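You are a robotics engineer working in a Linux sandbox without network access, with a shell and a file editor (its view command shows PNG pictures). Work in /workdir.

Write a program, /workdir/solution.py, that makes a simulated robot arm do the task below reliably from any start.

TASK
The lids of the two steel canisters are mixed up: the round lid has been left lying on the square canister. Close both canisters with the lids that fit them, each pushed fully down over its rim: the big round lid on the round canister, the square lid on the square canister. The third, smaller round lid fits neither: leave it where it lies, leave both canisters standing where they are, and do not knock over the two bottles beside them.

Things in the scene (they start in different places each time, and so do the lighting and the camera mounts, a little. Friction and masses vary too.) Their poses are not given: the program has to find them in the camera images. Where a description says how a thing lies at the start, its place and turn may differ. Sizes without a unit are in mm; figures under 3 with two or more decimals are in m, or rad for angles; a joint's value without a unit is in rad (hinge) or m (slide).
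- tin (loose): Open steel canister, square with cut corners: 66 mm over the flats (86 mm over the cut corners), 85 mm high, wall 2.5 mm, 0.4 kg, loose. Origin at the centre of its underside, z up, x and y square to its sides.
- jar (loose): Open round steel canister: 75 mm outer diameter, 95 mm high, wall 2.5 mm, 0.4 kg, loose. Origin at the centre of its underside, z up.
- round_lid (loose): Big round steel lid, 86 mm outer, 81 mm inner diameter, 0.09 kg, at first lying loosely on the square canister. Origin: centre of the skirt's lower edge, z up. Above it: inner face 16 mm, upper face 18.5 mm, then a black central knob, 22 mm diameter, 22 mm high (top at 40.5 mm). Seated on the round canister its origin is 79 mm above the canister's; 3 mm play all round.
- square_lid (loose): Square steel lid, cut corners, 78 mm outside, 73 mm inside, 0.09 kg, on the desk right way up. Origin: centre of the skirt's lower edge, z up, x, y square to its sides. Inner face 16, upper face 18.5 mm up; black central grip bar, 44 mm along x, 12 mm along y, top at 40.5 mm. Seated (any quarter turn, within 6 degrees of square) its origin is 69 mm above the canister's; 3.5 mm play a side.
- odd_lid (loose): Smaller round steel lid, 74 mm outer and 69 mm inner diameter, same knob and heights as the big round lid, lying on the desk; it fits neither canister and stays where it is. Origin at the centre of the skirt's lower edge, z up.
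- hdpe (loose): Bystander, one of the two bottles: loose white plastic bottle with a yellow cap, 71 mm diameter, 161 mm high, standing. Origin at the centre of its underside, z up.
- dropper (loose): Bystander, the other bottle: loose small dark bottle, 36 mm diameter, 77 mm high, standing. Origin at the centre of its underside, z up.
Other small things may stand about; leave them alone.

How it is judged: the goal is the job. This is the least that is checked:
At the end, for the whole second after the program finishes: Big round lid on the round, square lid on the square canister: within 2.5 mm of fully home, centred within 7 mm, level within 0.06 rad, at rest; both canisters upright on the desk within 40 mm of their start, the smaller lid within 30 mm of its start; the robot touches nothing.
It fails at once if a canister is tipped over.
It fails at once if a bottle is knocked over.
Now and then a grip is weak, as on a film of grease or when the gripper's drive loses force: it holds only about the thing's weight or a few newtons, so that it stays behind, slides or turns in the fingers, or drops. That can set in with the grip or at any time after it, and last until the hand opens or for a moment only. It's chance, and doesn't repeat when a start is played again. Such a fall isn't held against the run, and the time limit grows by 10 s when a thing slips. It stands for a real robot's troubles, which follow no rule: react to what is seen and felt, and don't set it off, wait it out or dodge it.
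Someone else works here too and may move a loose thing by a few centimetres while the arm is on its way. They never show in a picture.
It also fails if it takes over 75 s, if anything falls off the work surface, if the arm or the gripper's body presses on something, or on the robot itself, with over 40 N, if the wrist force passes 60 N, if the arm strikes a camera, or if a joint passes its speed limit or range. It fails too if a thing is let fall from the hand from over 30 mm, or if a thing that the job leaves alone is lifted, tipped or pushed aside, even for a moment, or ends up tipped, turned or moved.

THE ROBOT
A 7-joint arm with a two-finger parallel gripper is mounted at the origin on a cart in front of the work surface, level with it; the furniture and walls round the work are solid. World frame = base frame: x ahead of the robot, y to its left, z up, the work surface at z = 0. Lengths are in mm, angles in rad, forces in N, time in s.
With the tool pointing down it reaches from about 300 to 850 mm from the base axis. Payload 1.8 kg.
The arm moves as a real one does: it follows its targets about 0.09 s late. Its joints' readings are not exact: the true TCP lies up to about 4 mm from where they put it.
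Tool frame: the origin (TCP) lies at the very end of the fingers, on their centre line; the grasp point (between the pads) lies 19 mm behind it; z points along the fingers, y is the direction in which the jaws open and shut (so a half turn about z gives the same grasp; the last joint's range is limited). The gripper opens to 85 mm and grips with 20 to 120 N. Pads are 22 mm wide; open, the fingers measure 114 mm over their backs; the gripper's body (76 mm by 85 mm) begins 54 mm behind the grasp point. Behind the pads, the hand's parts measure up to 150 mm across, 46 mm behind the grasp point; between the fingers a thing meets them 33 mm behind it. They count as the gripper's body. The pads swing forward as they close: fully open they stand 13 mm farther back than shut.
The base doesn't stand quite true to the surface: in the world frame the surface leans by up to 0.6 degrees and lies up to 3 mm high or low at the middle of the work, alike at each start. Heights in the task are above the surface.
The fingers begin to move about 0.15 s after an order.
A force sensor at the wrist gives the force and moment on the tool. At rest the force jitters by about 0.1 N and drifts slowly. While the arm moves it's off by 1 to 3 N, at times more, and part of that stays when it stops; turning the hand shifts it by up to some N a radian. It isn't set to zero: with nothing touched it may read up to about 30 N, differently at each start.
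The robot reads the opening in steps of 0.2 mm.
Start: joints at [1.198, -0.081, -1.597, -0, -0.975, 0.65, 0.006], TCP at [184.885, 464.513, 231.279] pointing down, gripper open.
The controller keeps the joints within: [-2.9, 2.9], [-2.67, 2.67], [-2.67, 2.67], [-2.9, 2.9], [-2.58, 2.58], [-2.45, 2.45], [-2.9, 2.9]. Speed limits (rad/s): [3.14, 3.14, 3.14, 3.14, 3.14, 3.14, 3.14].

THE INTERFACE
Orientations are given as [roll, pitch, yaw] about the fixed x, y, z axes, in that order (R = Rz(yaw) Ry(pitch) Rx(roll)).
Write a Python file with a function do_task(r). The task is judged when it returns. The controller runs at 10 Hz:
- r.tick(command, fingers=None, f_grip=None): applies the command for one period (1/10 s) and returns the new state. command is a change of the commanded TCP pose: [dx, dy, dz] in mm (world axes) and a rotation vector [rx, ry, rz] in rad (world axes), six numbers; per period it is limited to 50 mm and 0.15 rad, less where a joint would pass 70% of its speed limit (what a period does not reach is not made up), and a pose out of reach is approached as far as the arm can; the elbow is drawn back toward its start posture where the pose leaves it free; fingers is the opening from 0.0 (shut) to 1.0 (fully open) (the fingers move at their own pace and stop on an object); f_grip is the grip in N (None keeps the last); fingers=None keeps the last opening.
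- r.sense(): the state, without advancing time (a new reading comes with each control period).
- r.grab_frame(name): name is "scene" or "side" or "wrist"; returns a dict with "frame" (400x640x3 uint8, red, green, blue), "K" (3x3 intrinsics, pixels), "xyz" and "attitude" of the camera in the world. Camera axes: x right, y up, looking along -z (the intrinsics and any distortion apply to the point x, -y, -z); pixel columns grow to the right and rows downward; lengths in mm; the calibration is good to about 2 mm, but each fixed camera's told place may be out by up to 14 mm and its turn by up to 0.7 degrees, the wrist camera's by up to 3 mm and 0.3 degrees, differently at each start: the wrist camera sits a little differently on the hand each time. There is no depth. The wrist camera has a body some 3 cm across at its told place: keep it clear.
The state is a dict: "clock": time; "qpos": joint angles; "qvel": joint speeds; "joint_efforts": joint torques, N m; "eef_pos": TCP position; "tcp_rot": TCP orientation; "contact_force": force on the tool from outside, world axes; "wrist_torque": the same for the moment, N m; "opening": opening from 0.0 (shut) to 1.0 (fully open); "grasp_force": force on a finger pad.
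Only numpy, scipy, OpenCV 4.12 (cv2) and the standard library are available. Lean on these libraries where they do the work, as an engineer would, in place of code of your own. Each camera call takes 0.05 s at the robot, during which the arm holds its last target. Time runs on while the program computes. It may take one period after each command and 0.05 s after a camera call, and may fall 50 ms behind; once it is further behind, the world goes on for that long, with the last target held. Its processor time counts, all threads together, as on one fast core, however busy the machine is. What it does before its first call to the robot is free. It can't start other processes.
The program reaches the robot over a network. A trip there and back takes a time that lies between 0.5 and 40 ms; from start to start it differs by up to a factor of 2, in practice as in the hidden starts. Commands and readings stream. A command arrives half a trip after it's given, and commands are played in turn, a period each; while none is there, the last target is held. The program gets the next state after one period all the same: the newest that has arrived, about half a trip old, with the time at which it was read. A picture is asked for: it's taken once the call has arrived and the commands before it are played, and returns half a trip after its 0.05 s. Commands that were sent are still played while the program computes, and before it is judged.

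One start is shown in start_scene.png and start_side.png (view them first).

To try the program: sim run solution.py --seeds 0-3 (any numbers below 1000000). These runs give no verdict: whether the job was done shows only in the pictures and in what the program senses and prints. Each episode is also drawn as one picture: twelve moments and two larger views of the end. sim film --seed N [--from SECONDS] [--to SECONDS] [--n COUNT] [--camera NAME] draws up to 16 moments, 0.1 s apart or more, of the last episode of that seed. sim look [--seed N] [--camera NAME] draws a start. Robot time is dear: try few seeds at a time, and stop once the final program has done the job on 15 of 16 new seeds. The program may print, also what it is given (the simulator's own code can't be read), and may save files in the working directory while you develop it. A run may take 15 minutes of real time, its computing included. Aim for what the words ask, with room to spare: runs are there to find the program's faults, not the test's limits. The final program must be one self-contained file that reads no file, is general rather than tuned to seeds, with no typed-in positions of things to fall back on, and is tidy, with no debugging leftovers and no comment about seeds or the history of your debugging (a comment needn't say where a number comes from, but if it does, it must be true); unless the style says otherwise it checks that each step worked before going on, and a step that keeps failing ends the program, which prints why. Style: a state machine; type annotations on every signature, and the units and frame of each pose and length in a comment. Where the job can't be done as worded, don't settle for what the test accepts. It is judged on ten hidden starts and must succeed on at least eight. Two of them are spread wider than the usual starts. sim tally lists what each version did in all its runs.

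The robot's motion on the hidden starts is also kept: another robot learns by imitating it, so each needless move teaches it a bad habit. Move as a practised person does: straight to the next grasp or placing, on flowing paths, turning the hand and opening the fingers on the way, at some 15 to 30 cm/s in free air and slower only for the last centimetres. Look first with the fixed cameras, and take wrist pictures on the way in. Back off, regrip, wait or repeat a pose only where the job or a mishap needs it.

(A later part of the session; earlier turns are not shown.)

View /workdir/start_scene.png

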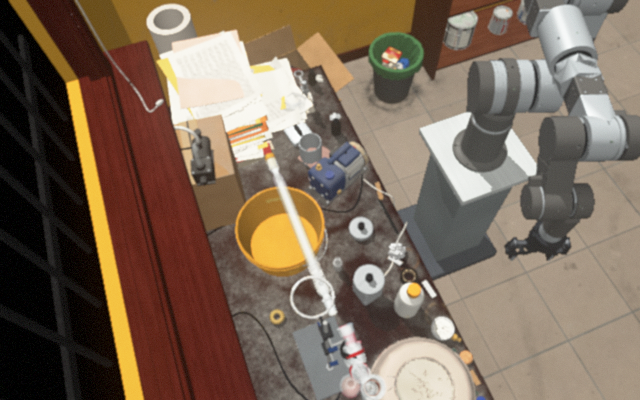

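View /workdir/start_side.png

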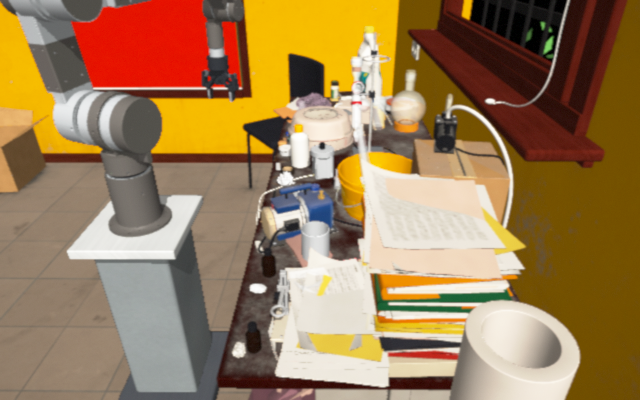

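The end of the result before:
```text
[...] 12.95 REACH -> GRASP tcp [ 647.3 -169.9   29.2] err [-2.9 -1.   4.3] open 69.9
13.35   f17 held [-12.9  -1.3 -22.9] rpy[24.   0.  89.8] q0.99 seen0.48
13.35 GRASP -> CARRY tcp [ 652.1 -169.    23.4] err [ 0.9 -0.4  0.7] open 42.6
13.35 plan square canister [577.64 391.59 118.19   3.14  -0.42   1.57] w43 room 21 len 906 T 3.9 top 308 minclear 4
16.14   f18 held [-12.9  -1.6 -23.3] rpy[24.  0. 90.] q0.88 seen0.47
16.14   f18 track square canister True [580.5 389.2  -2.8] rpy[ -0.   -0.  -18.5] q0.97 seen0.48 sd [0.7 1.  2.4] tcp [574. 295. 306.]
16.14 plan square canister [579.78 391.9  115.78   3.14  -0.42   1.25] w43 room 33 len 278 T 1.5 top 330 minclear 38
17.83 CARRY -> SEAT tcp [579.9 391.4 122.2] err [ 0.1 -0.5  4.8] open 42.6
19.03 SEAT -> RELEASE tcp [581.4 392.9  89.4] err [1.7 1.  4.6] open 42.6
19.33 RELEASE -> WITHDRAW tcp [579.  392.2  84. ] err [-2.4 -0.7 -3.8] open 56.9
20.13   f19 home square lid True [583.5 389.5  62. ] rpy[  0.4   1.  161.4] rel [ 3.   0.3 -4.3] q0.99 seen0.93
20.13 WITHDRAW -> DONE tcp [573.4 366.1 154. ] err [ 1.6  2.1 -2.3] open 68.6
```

```bash
cd /workdir; python3 show.py data/r_226958019.pkl t 20.5 23.2| grep -E ' v *[0-9]+ w'; echo; python3 show.py data/r_226958019.pkl t 6.9 8.3| grep -E ' v *[0-9]+ w'; echo; python3 show.py data/r_226958422.pkl t 3.6 4.5| grep -E ' v *[0-9]+ w'; echo;python3 show.py data/r_226957924.pkl t 11.3 13.3| grep -E ' v *[0-9]+ w'; python3 show.py data/r_226958019.pkl 7 18 19 20 >/dev/null; sim film --seed 2 --from 21.2 --to 22.8 --n 12 --camera wrist
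```

```text
20.50 [610.9 329.7 141.6] v112 w0.00 [ 0.3  0.5 17. ] F [ -1.   -3.2 -15.1] T [ 93.6 300.4 -20.5] op 10.9 gf 47.5
20.60 [610.9 329.7 131.9] v 97 w0.00 [-0.1  0.2 13.4] F [ -0.4  -3.3 -15.1] T [100.7 316.3 -23.9] op 10.9 gf 47.5
20.70 [610.9 329.7 124. ] v 79 w0.00 [ 0.1  0.2 10.8] F [ -0.1  -3.  -15. ] T [100.4 293.5 -15.9] op 10.9 gf 47.5
20.80 [610.9 329.7 118.3] v 56 w0.00 [0.  0.1 7.7] F [ -0.7  -3.7 -14.9] T [ 96.2 318.8  -8.6] op 10.9 gf 47.5
20.90 [610.9 329.7 114. ] v 44 w0.00 [-0.2 -0.   5.5] F [ -1.3  -4.3 -14.7] T [ 89.  317.4 -25.5] op 10.9 gf 47.5
21.00 [610.9 329.7 110.4] v 36 w0.00 [0.2 0.2 4.9] F [ -0.5  -3.5 -14.4] T [ 92.  307.8 -18.2] op 10.9 gf 47.5
21.10 [610.9 329.7 106.9] v 35 w0.00 [0.3 0.3 4.8] F [ -0.5  -3.3 -14.7] T [101.3 307.5 -24.2] op 10.9 gf 47.5
21.20 [610.9 329.7 103.4] v 35 w0.00 [0.2 0.3 4.7] F [ -1.4  -3.8 -14.5] T [ 95.4 303.7 -36.1] op 10.9 gf 47.5
21.30 [610.9 329.7  99.9] v 35 w0.00 [0.1 0.3 4.5] F [ -0.6  -3.3 -15.2] T [111.8 318.3 -20.3] op 10.9 gf 47.5
21.40 [610.9 329.7  96.4] v 35 w0.00 [-0.   0.3  4.3] F [ -0.8  -3.8 -15.1] T [107.6 312.7 -18.7] op 10.9 gf 47.5
21.50 [610.9 329.7  93.4] v 30 w0.00 [-0.1  0.3  3.8] F [ -0.4  -3.6 -14.8] T [103.9 310.4 -24.3] op 10.9 gf 47.5
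21.60 [610.9 329.7  90.9] v 25 w0.00 [-0.3  0.3  2.9] F [ -0.9  -3.9 -14.7] T [ 98.5 315.2 -23.1] op 10.9 gf 47.5
21.70 [610.9 329.7  88.9] v 20 w0.00 [-0.3  0.3  2.4] F [ -0.8  -3.9 -14.3] T [ 98.7 302.7 -25.6] op 10.9 gf 47.5
21.80 [610.9 329.7  86.9] v 20 w0.00 [-0.2  0.4  2.3] F [ -0.6  -4.  -14.9] T [ 96.8 305.9 -21.6] op 10.9 gf 47.5
21.90 [610.9 329.7  84.9] v 20 w0.00 [1.  1.1 3.8] F [ -0.9  -4.5 -11.2] T [ 78.6 160.  -42.9] op 10.9 gf 47.9
22.00 [610.9 329.7  82.9] v 20 w0.00 [2.1 1.7 5.5] F [-2.7 -5.3 -3.6] T [-145.    36.8  -81.8] op 10.9 gf 49.4
22.10 [613.1 331.3  86.9] v 48 w0.00 [0.8 0.4 1.4] F [-4.7 -6.   2.3] T [-313.7  123.8  -81.2] op 10.9 gf 50.3
22.20 [613.1 331.3  86.9] v  0 w0.00 [1.3 0.7 1.4] F [-3.5 -5.3 -3.4] T [-259.   205.9  -82.1] op 11.5 gf 27.9
22.30 [613.1 331.3  86.9] v  0 w0.00 [1.2 2.3 0.7] F [-3.3  0.2 -6.8] T [903.1 247.3 199.4] op 25.4 gf 3.1
22.40 [612.4 331.   89.5] v 27 w0.00 [ 2.1  1.1 -2.9] F [-1.8 -2.7 -5.1] T [552.4   3.  111.3] op 36.7 gf 4.5
22.50 [610.6 330.3  95.8] v 67 w0.00 [ 3.7  2.1 -9.1] F [-1.  -3.  -8.4] T [361.2 -33.5  51.8] op 36.9 gf 2.8
22.60 [607.4 328.9 107.3] v120 w0.00 [  2.8   1.  -19.7] F [ -1.   -4.4 -15.1] T [141.4 306.2 -21.2] op 36.9 gf 0.0
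22.70 [603.4 327.2 121.4] v147 w0.00 [  2.9  -0.2 -23.1] F [ -0.8  -3.9 -13.6] T [ 86.3 277.5 -24.9] op 36.9 gf 0.0
22.80 [599.3 325.5 136. ] v153 w0.00 [  5.2   0.6 -20.4] F [ -1.1  -3.9 -13.4] T [136.6 241.9 -10.5] op 36.9 gf 0.0
22.90 [595.9 324.  148.5] v130 w0.00 [  4.7  -0.4 -16.9] F [ -1.1  -4.5 -13.5] T [ 92.7 259.5 -23.1] op 36.9 gf 0.0
23.00 [593.8 323.1 155.8] v 77 w0.00 [ 4.   0.2 -9.1] F [ -1.4  -4.2 -12.8] T [129.9 242.  -24.5] op 36.9 gf 0.0
23.10 [593.  322.8 158.7] v 30 w0.00 [ 2.6  0.4 -2.5] F [ -1.   -3.8 -13.1] T [144.2 224.2 -24.5] op 36.9 gf 0.0

6.91 [ 492.2 -277.1  163.2] v130 w0.00 [ 0.3  1.4 16.8] F [ -1.4  -3.7 -14.2] T [215.6 164.3   4.7] op 20.0 gf 44.0
7.01 [ 492.2 -277.2  152.1] v111 w0.00 [ 0.2  1.  14.2] F [ -0.6  -3.9 -14.4] T [232.4 188.    8.2] op 20.0 gf 44.0
7.11 [ 492.2 -277.2  143. ] v 91 w0.00 [ 0.2  0.5 11.7] F [ -0.6  -3.6 -14.1] T [233.7 173.3  11.1] op 20.0 gf 44.0
7.21 [ 492.1 -277.2  135.3] v 76 w0.00 [0.1 0.2 9.6] F [ -0.9  -3.6 -14.4] T [235.4 177.6  10.9] op 20.0 gf 44.0
7.31 [ 492.1 -277.2  129.8] v 56 w0.00 [0.1 0.  7.3] F [ -0.8  -3.9 -14.4] T [236.6 171.7  17.7] op 20.0 gf 44.0
7.41 [ 492.1 -277.2  125.5] v 43 w0.00 [-0.   0.   5.4] F [ -1.   -4.1 -14.4] T [236.3 189.5  19.2] op 20.0 gf 44.0
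7.51 [ 492.1 -277.2  121.9] v 36 w0.00 [ 0.1 -0.1  4.7] F [ -0.8  -3.9 -14.9] T [238.5 171.7  14.3] op 20.0 gf 44.0
7.61 [ 492.1 -277.2  118.4] v 35 w0.00 [ 0.2 -0.2  4.6] F [ -0.6  -3.9 -14. ] T [238.8 181.8  14.6] op 20.0 gf 44.0
7.71 [ 492.1 -277.2  114.9] v 35 w0.00 [ 0.3 -0.2  4.6] F [ -0.8  -4.  -14.9] T [238.2 171.8  17. ] op 20.0 gf 44.0
7.81 [ 492.1 -277.2  111.4] v 35 w0.00 [ 0.6 -0.4  4.9] F [-1.9 -3.9 -9.6] T [426.1  21.7  25.8] op 20.0 gf 44.5
7.91 [ 492.1 -277.2  107.9] v 35 w0.00 [ 2.1 -1.1  7.3] F [-3.6 -3.1 -1.4] T [861.  -10.2 151.4] op 20.0 gf 45.4
8.01 [ 494.3 -278.3  116.7] v 91 w0.00 [ 1.4 -0.8 -2.6] F [-3.8 -3.1  2.6] T [833.7   3.7 112.6] op 20.0 gf 46.5
8.11 [ 495.  -278.9  118. ] v 16 w0.00 [ 0.5 -0.  -3.5] F [-3.3 -2.9 -3. ] T [669.5 241.8  68.7] op 20.0 gf 45.7
8.21 [ 495.  -278.9  121. ] v 30 w0.00 [ 0.1  0.3 -5.5] F [ -3.   -2.9 -10.2] T [504.4 405.5  61.9] op 20.0 gf 44.9

3.69 [579.  389.1 100.3] v  0 w0.00 [0.2 0.3 0.9] F [-11.5  -1.3  -3.5] T [ -61.6  393.1 -124.1] op 20.2 gf 44.4
3.89 [579.  389.1 103.3] v 30 w0.00 [ 0.6  0.4 -2.2] F [-11.1  -0.7  -2.2] T [ -27.8  312.3 -120.5] op 20.2 gf 44.5
3.99 [579.  389.  111.3] v 80 w0.00 [  0.6   0.5 -10.2] F [-11.2  -0.7  -2. ] T [ -52.3  316.1 -126.6] op 20.2 gf 44.5
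4.09 [578.8 385.5 125.1] v143 w0.00 [ -1.6   2.5 -23.5] F [-10.6  -0.5  -6. ] T [  24.3  332.5 -120.3] op 20.2 gf 44.2
4.19 [578.3 374.2 140.1] v188 w0.03 [ -4.    9.6 -27.6] F [-11.8  -1.8  -6.3] T [  -3.1  424.5 -131.3] op 21.1 gf 16.1
4.29 [577.3 353.9 152.5] v238 w0.05 [  1.1  23.7 -18. ] F [-10.9  -0.1  -6.2] T [  68.3  357.5 -123.6] op 19.8 gf 46.5
4.48 [575.8 327.9 162.7] v280 w0.07 [ 9.2 26.1  0.2] F [-8.1 -0.7 -2. ] T [   6.3   88.4 -130.2] op 19.8 gf 46.5

11.32 [524.4  92.1  65.1] v147 w0.05 [-4.4 -5.6 14.8] F [ 3.   0.1 -0.6] T [-379.7  103.8  -38.6] op 69.9 gf 0.0
11.50 [525.1  98.2  53.7] v130 w0.00 [-5.2 -4.   9.6] F [ 1.3  0.2 -0.5] T [-399.1  230.6   44.4] op 69.9 gf 0.0
11.60 [525.6 103.6  44.2] v109 w0.00 [ 1.9 -6.8 15.4] F [ 5.7 -0.7  1.1] T [-397.9  -47.7 -124.6] op 69.9 gf 0.0
11.70 [526.1 108.2  36.3] v 91 w0.00 [ 1.3 -4.8 13.1] F [ 3.4  0.1 -0.2] T [-399.6   80.4  -32.6] op 69.9 gf 0.0
11.80 [526.6 111.7  30.4] v 70 w0.00 [ 3.1 -3.7 11. ] F [ 4.5 -0.  -0.4] T [-412.6    8.6  -84.1] op 69.9 gf 0.0
11.90 [527.  114.1  26.5] v 46 w0.00 [ 0.8 -1.3  7.1] F [ 4.6  0.3 -0.2] T [-405.8   59.3  -66.6] op 69.9 gf 0.0
12.00 [527.2 115.2  24.5] v 23 w0.00 [0.5 0.2 4.2] F [ 4.3  0.2 -0.5] T [-409.6   45.   -62.7] op 69.9 gf 0.0
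12.10 [527.2 115.4  24.1] v  4 w0.00 [0.5 1.2 2.4] F [ 4.3 -0.2 -0.2] T [-407.8   39.1  -63.7] op 67.6 gf 0.0
12.20 [527.2 115.4  24.1] v  0 w0.00 [0.6 1.5 1.8] F [ 4.1 -0.1 -0.1] T [-400.5   39.1  -59.6] op 53.4 gf 0.0
12.30 [527.2 115.4  24.1] v  0 w0.00 [1.1 1.4 2.3] F [ 2.7 -1.1 -0.2] T [-562.2  137.7  -13.4] op 42.3 gf 46.8
12.48 [527.2 115.4  27.9] v 38 w0.01 [ 1.5  1.6 -1.5] F [ 4.4 -0.4  3. ] T [-147.   -12.1  -84.6] op 42.3 gf 47.2
12.58 [527.2 115.1  36.1] v 82 w0.02 [ 0.9  1.7 -9.5] F [ 5.2 -0.5 -2.2] T [-586.5   10.  -102.5] op 42.3 gf 46.8
12.68 [527.1 114.4  51.2] v151 w0.04 [ -1.6   4.3 -17.2] F [ 4.4  1.  -1.3] T [-467.1   64.9  -56. ] op 42.3 gf 46.8
12.78 [527.  112.6  71.2] v201 w0.07 [ -0.2   6.3 -21.6] F [ 4.9  0.3 -1.2] T [-488.6   33.8  -80.1] op 42.3 gf 46.8
12.88 [526.6 108.5  95.9] v250 w0.10 [ -0.    9.1 -26. ] F [ 5.3  0.5 -1.6] T [-462.8   88.2  -64.8] op 42.3 gf 46.8
12.98 [525.9 100.9 122. ] v272 w0.11 [ -0.1  13.  -27.6] F [ 5.1  0.8 -0.9] T [-434.9  147.2  -61.8] op 42.3 gf 46.8
13.08 [524.7  88.2 146.2] v273 w0.11 [  0.6  18.6 -24.8] F [ 4.1  0.2 -0.5] T [-384.9  192.7  -42. ] op 42.3 gf 46.8
13.18 [523.   69.7 165.5] v269 w0.11 [  1.4  25.2 -19. ] F [ 4.1  0.5 -0.8] T [-357.7  234.2  -37.6] op 42.3 gf 46.8
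13.28 [520.9  46.6 180.4] v275 w0.11 [  2.1  30.3 -13.5] F [ 3.9 -1.  -0. ] T [-341.5  280.6  -36.2] op 42.3 gf 46.8
picture: /workdir/pics/part_0_2.png
```

```bash
cd /workdir; export OPENBLAS_NUM_THREADS=1; cat > t4.py <<'E'
from common import *
import solution as m,sys
np.set_printoptions(precision=1,suppress=True,linewidth=200)
names='tube bucket pump handle stack sheet low cooker stand vial'.split()
cam=np.array([68.75,-21.7,-142])
for xy,yaw in (((646,-158),127),((648,-169),112),((675,-150),10),((675,-150),45),((600,-150),30),((527,112),171)):
  P=m.make_pose((*xy,-2),(0,0,np.radians(yaw)));rows=[]
  for o in m.GRASPS[m.SQUARE_LID]:
    h=m.hand_near(P@o.offset,-.24);S=m.hand_spheres(o.width+26,cam);best=(1e9,)
    for d in (0,30,60,95,130):
      T=m.hand_pose(h+np.r_[m.backward(h)*d,0,0,0]);C=m.transform(T,S[:,:3])
      for n,b in zip(names,m.FIXTURES):
        c=m.distance_to(b[None],C)-S[:,3];best=min(best,(round(float(c.min())),n,d,S[c.argmin()].round().tolist()))
    rows.append((best,'yaw %.2f lean %.2f w%d'%(h[5],h[4],o.width)))
  print(xy,yaw)
  for r in sorted(rows,reverse=True)[:6]: print('   ',r)
E
python3 t4.py; sim film --seed 1 --from 12.4 --to 13.6 --n 4 --camera side;sim film --seed 4 --from 12.4 --to 13.6 --n 4 --camera side
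```

```text
(646, -158) 127
    ((-6, 'stack', 130, [0.0, -54.0, -82.0, 19.0]), 'yaw -2.50 lean 0.17 w44')
    ((-7, 'stack', 0, [0.0, 54.0, -82.0, 19.0]), 'yaw 0.65 lean -0.54 w44')
    ((-7, 'stack', 0, [0.0, -54.0, -82.0, 19.0]), 'yaw -2.50 lean 0.54 w44')
    ((-8, 'tube', 60, [0.0, 49.0, -82.0, 19.0]), 'yaw 2.22 lean 0.30 w12')
    ((-8, 'tube', 60, [0.0, -49.0, -82.0, 19.0]), 'yaw -0.93 lean -0.30 w12')
    ((-8, 'stack', 60, [0.0, 54.0, -82.0, 19.0]), 'yaw 0.65 lean -0.30 w44')
(648, -169) 112
    ((-5, 'stack', 0, [0.0, 50.0, -60.0, 19.0]), 'yaw 0.38 lean -0.54 w44')
    ((-5, 'stack', 0, [0.0, -50.0, -60.0, 19.0]), 'yaw -2.76 lean 0.54 w44')
    ((-6, 'stack', 0, [0.0, 50.0, -60.0, 19.0]), 'yaw 0.38 lean -0.42 w44')
    ((-6, 'stack', 0, [0.0, -50.0, -60.0, 19.0]), 'yaw -2.76 lean 0.42 w44')
    ((-10, 'tube', 0, [0.0, 0.0, -150.0, 44.0]), 'yaw -2.76 lean 0.00 w44')
    ((-10, 'stack', 30, [0.0, -54.0, -82.0, 19.0]), 'yaw -2.76 lean 0.17 w44')
(675, -150) 10
    ((11, 'stack', 0, [0.0, -49.0, -82.0, 19.0]), 'yaw -2.97 lean 0.54 w12')
    ((2, 'tube', 0, [0.0, 0.0, -112.0, 44.0]), 'yaw -2.97 lean 0.42 w12')
    ((-9, 'tube', 0, [0.0, 0.0, -112.0, 44.0]), 'yaw 0.17 lean 0.54 w12')
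    ((-9, 'tube', 0, [0.0, 0.0, -112.0, 44.0]), 'yaw -2.97 lean -0.54 w12')
    ((-10, 'tube', 0, [69.0, -22.0, -142.0, 22.0]), 'yaw 0.17 lean -0.54 w12')
    ((-10, 'tube', 0, [0.0, 0.0, -112.0, 44.0]), 'yaw -2.97 lean 0.30 w12')
(675, -150) 45
    ((-13, 'sheet', 0, [0.0, 0.0, -235.0, 44.0]), 'yaw -2.36 lean 0.30 w12')
    ((-17, 'tube', 0, [69.0, -22.0, -142.0, 22.0]), 'yaw -0.79 lean -0.54 w44')
    ((-18, 'stack', 95, [0.0, 49.0, -82.0, 19.0]), 'yaw 0.79 lean -0.42 w12')
    ((-18, 'stack', 95, [0.0, -49.0, -82.0, 19.0]), 'yaw -2.36 lean 0.42 w12')
    ((-18, 'stack', 60, [0.0, 49.0, -82.0, 19.0]), 'yaw 0.79 lean -0.54 w12')
    ((-18, 'stack', 60, [0.0, -49.0, -82.0, 19.0]), 'yaw -2.36 lean 0.54 w12')
(600, -150) 30
    ((6, 'tube', 60, [0.0, 54.0, -82.0, 19.0]), 'yaw 2.09 lean 0.00 w44')
    ((3, 'pump', 0, [0.0, 0.0, -112.0, 44.0]), 'yaw -1.05 lean -0.17 w44')
    ((0, 'pump', 0, [0.0, 49.0, -82.0, 19.0]), 'yaw -2.62 lean 0.54 w12')
    ((0, 'pump', 0, [0.0, -49.0, -82.0, 19.0]), 'yaw 0.52 lean -0.54 w12')
    ((-1, 'pump', 0, [0.0, 49.0, -82.0, 19.0]), 'yaw -2.62 lean 0.42 w12')
    ((-1, 'pump', 0, [0.0, -49.0, -82.0, 19.0]), 'yaw 0.52 lean -0.42 w12')
(527, 112) 171
    ((68, 'bucket', 0, [0.0, 23.0, -12.0, 12.0]), 'yaw -3.30 lean 0.54 w12')
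    ((68, 'bucket', 0, [0.0, -23.0, -12.0, 12.0]), 'yaw -0.16 lean -0.54 w12')
    ((66, 'pump', 0, [0.0, -49.0, -82.0, 19.0]), 'yaw -3.30 lean 0.42 w12')
    ((65, 'bucket', 0, [69.0, -22.0, -142.0, 22.0]), 'yaw -0.16 lean -0.42 w12')
    ((62, 'pump', 0, [0.0, -49.0, -82.0, 19.0]), 'yaw -3.30 lean 0.30 w12')
    ((51, 'bucket', 0, [0.0, 0.0, -112.0, 44.0]), 'yaw -3.30 lean 0.17 w12')
picture: /workdir/pics/part_1_1.png
picture: /workdir/pics/part_2_4.png
```

View /workdir/pics/part_1_1.png

```bash
cd /workdir; python3 - <<'E'
from common import *
import solution as m
fs=sorted(glob.glob('data/sv_*'))
T=[f for f in pickle.load(open(fs[1],'rb'))[1] if f['name']=='still']
L=pickle.load(open('data/r_226958422.pkl','rb'))['frames'];L1=pickle.load(open('data/r_226957969.pkl','rb'))['frames']
ims=[]
for f in (T[7],T[3],L[14],L[16],L1[12],L1[11]):
    im=f['frame'].copy();V=m.View(f)
    for b,c in zip(m.FIXTURES,[(0,255,255),(0,255,0),(255,0,0),(255,0,255),(0,0,255),(0,255,0),(255,128,0),(0,255,0),(0,255,0),(0,255,0)]):
        x,y,lo,hi,r,hx,hy,yaw=b;a=np.linspace(0,2*np.pi,41)+.001
        p=np.c_[np.sign(np.cos(a))*hx+r*np.cos(a),np.sign(np.sin(a))*hy+r*np.sin(a)]@np.array([[np.cos(yaw),np.sin(yaw)],[-np.sin(yaw),np.cos(yaw)]])+[x,y]
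        p=np.linspace(p[:-1],p[1:],60).reshape(-1,2)
        for z in (lo,hi):
            P=np.c_[p,np.full(len(p),z)];P=P[m.transform(V.to_camera,P)[:,2]>20]
            for u in V.project(P):
                if 0<=u[0]<640 and 0<=u[1]<400: cv2.circle(im,(int(u[0]),int(u[1])),1 if z==hi else 0,c,-1)
    ims.append(im)
save('pics/s.png',np.vstack([np.hstack(ims[i:i+2]) for i in range(0,6,2)]))
E
```

View /workdir/pics/s.png

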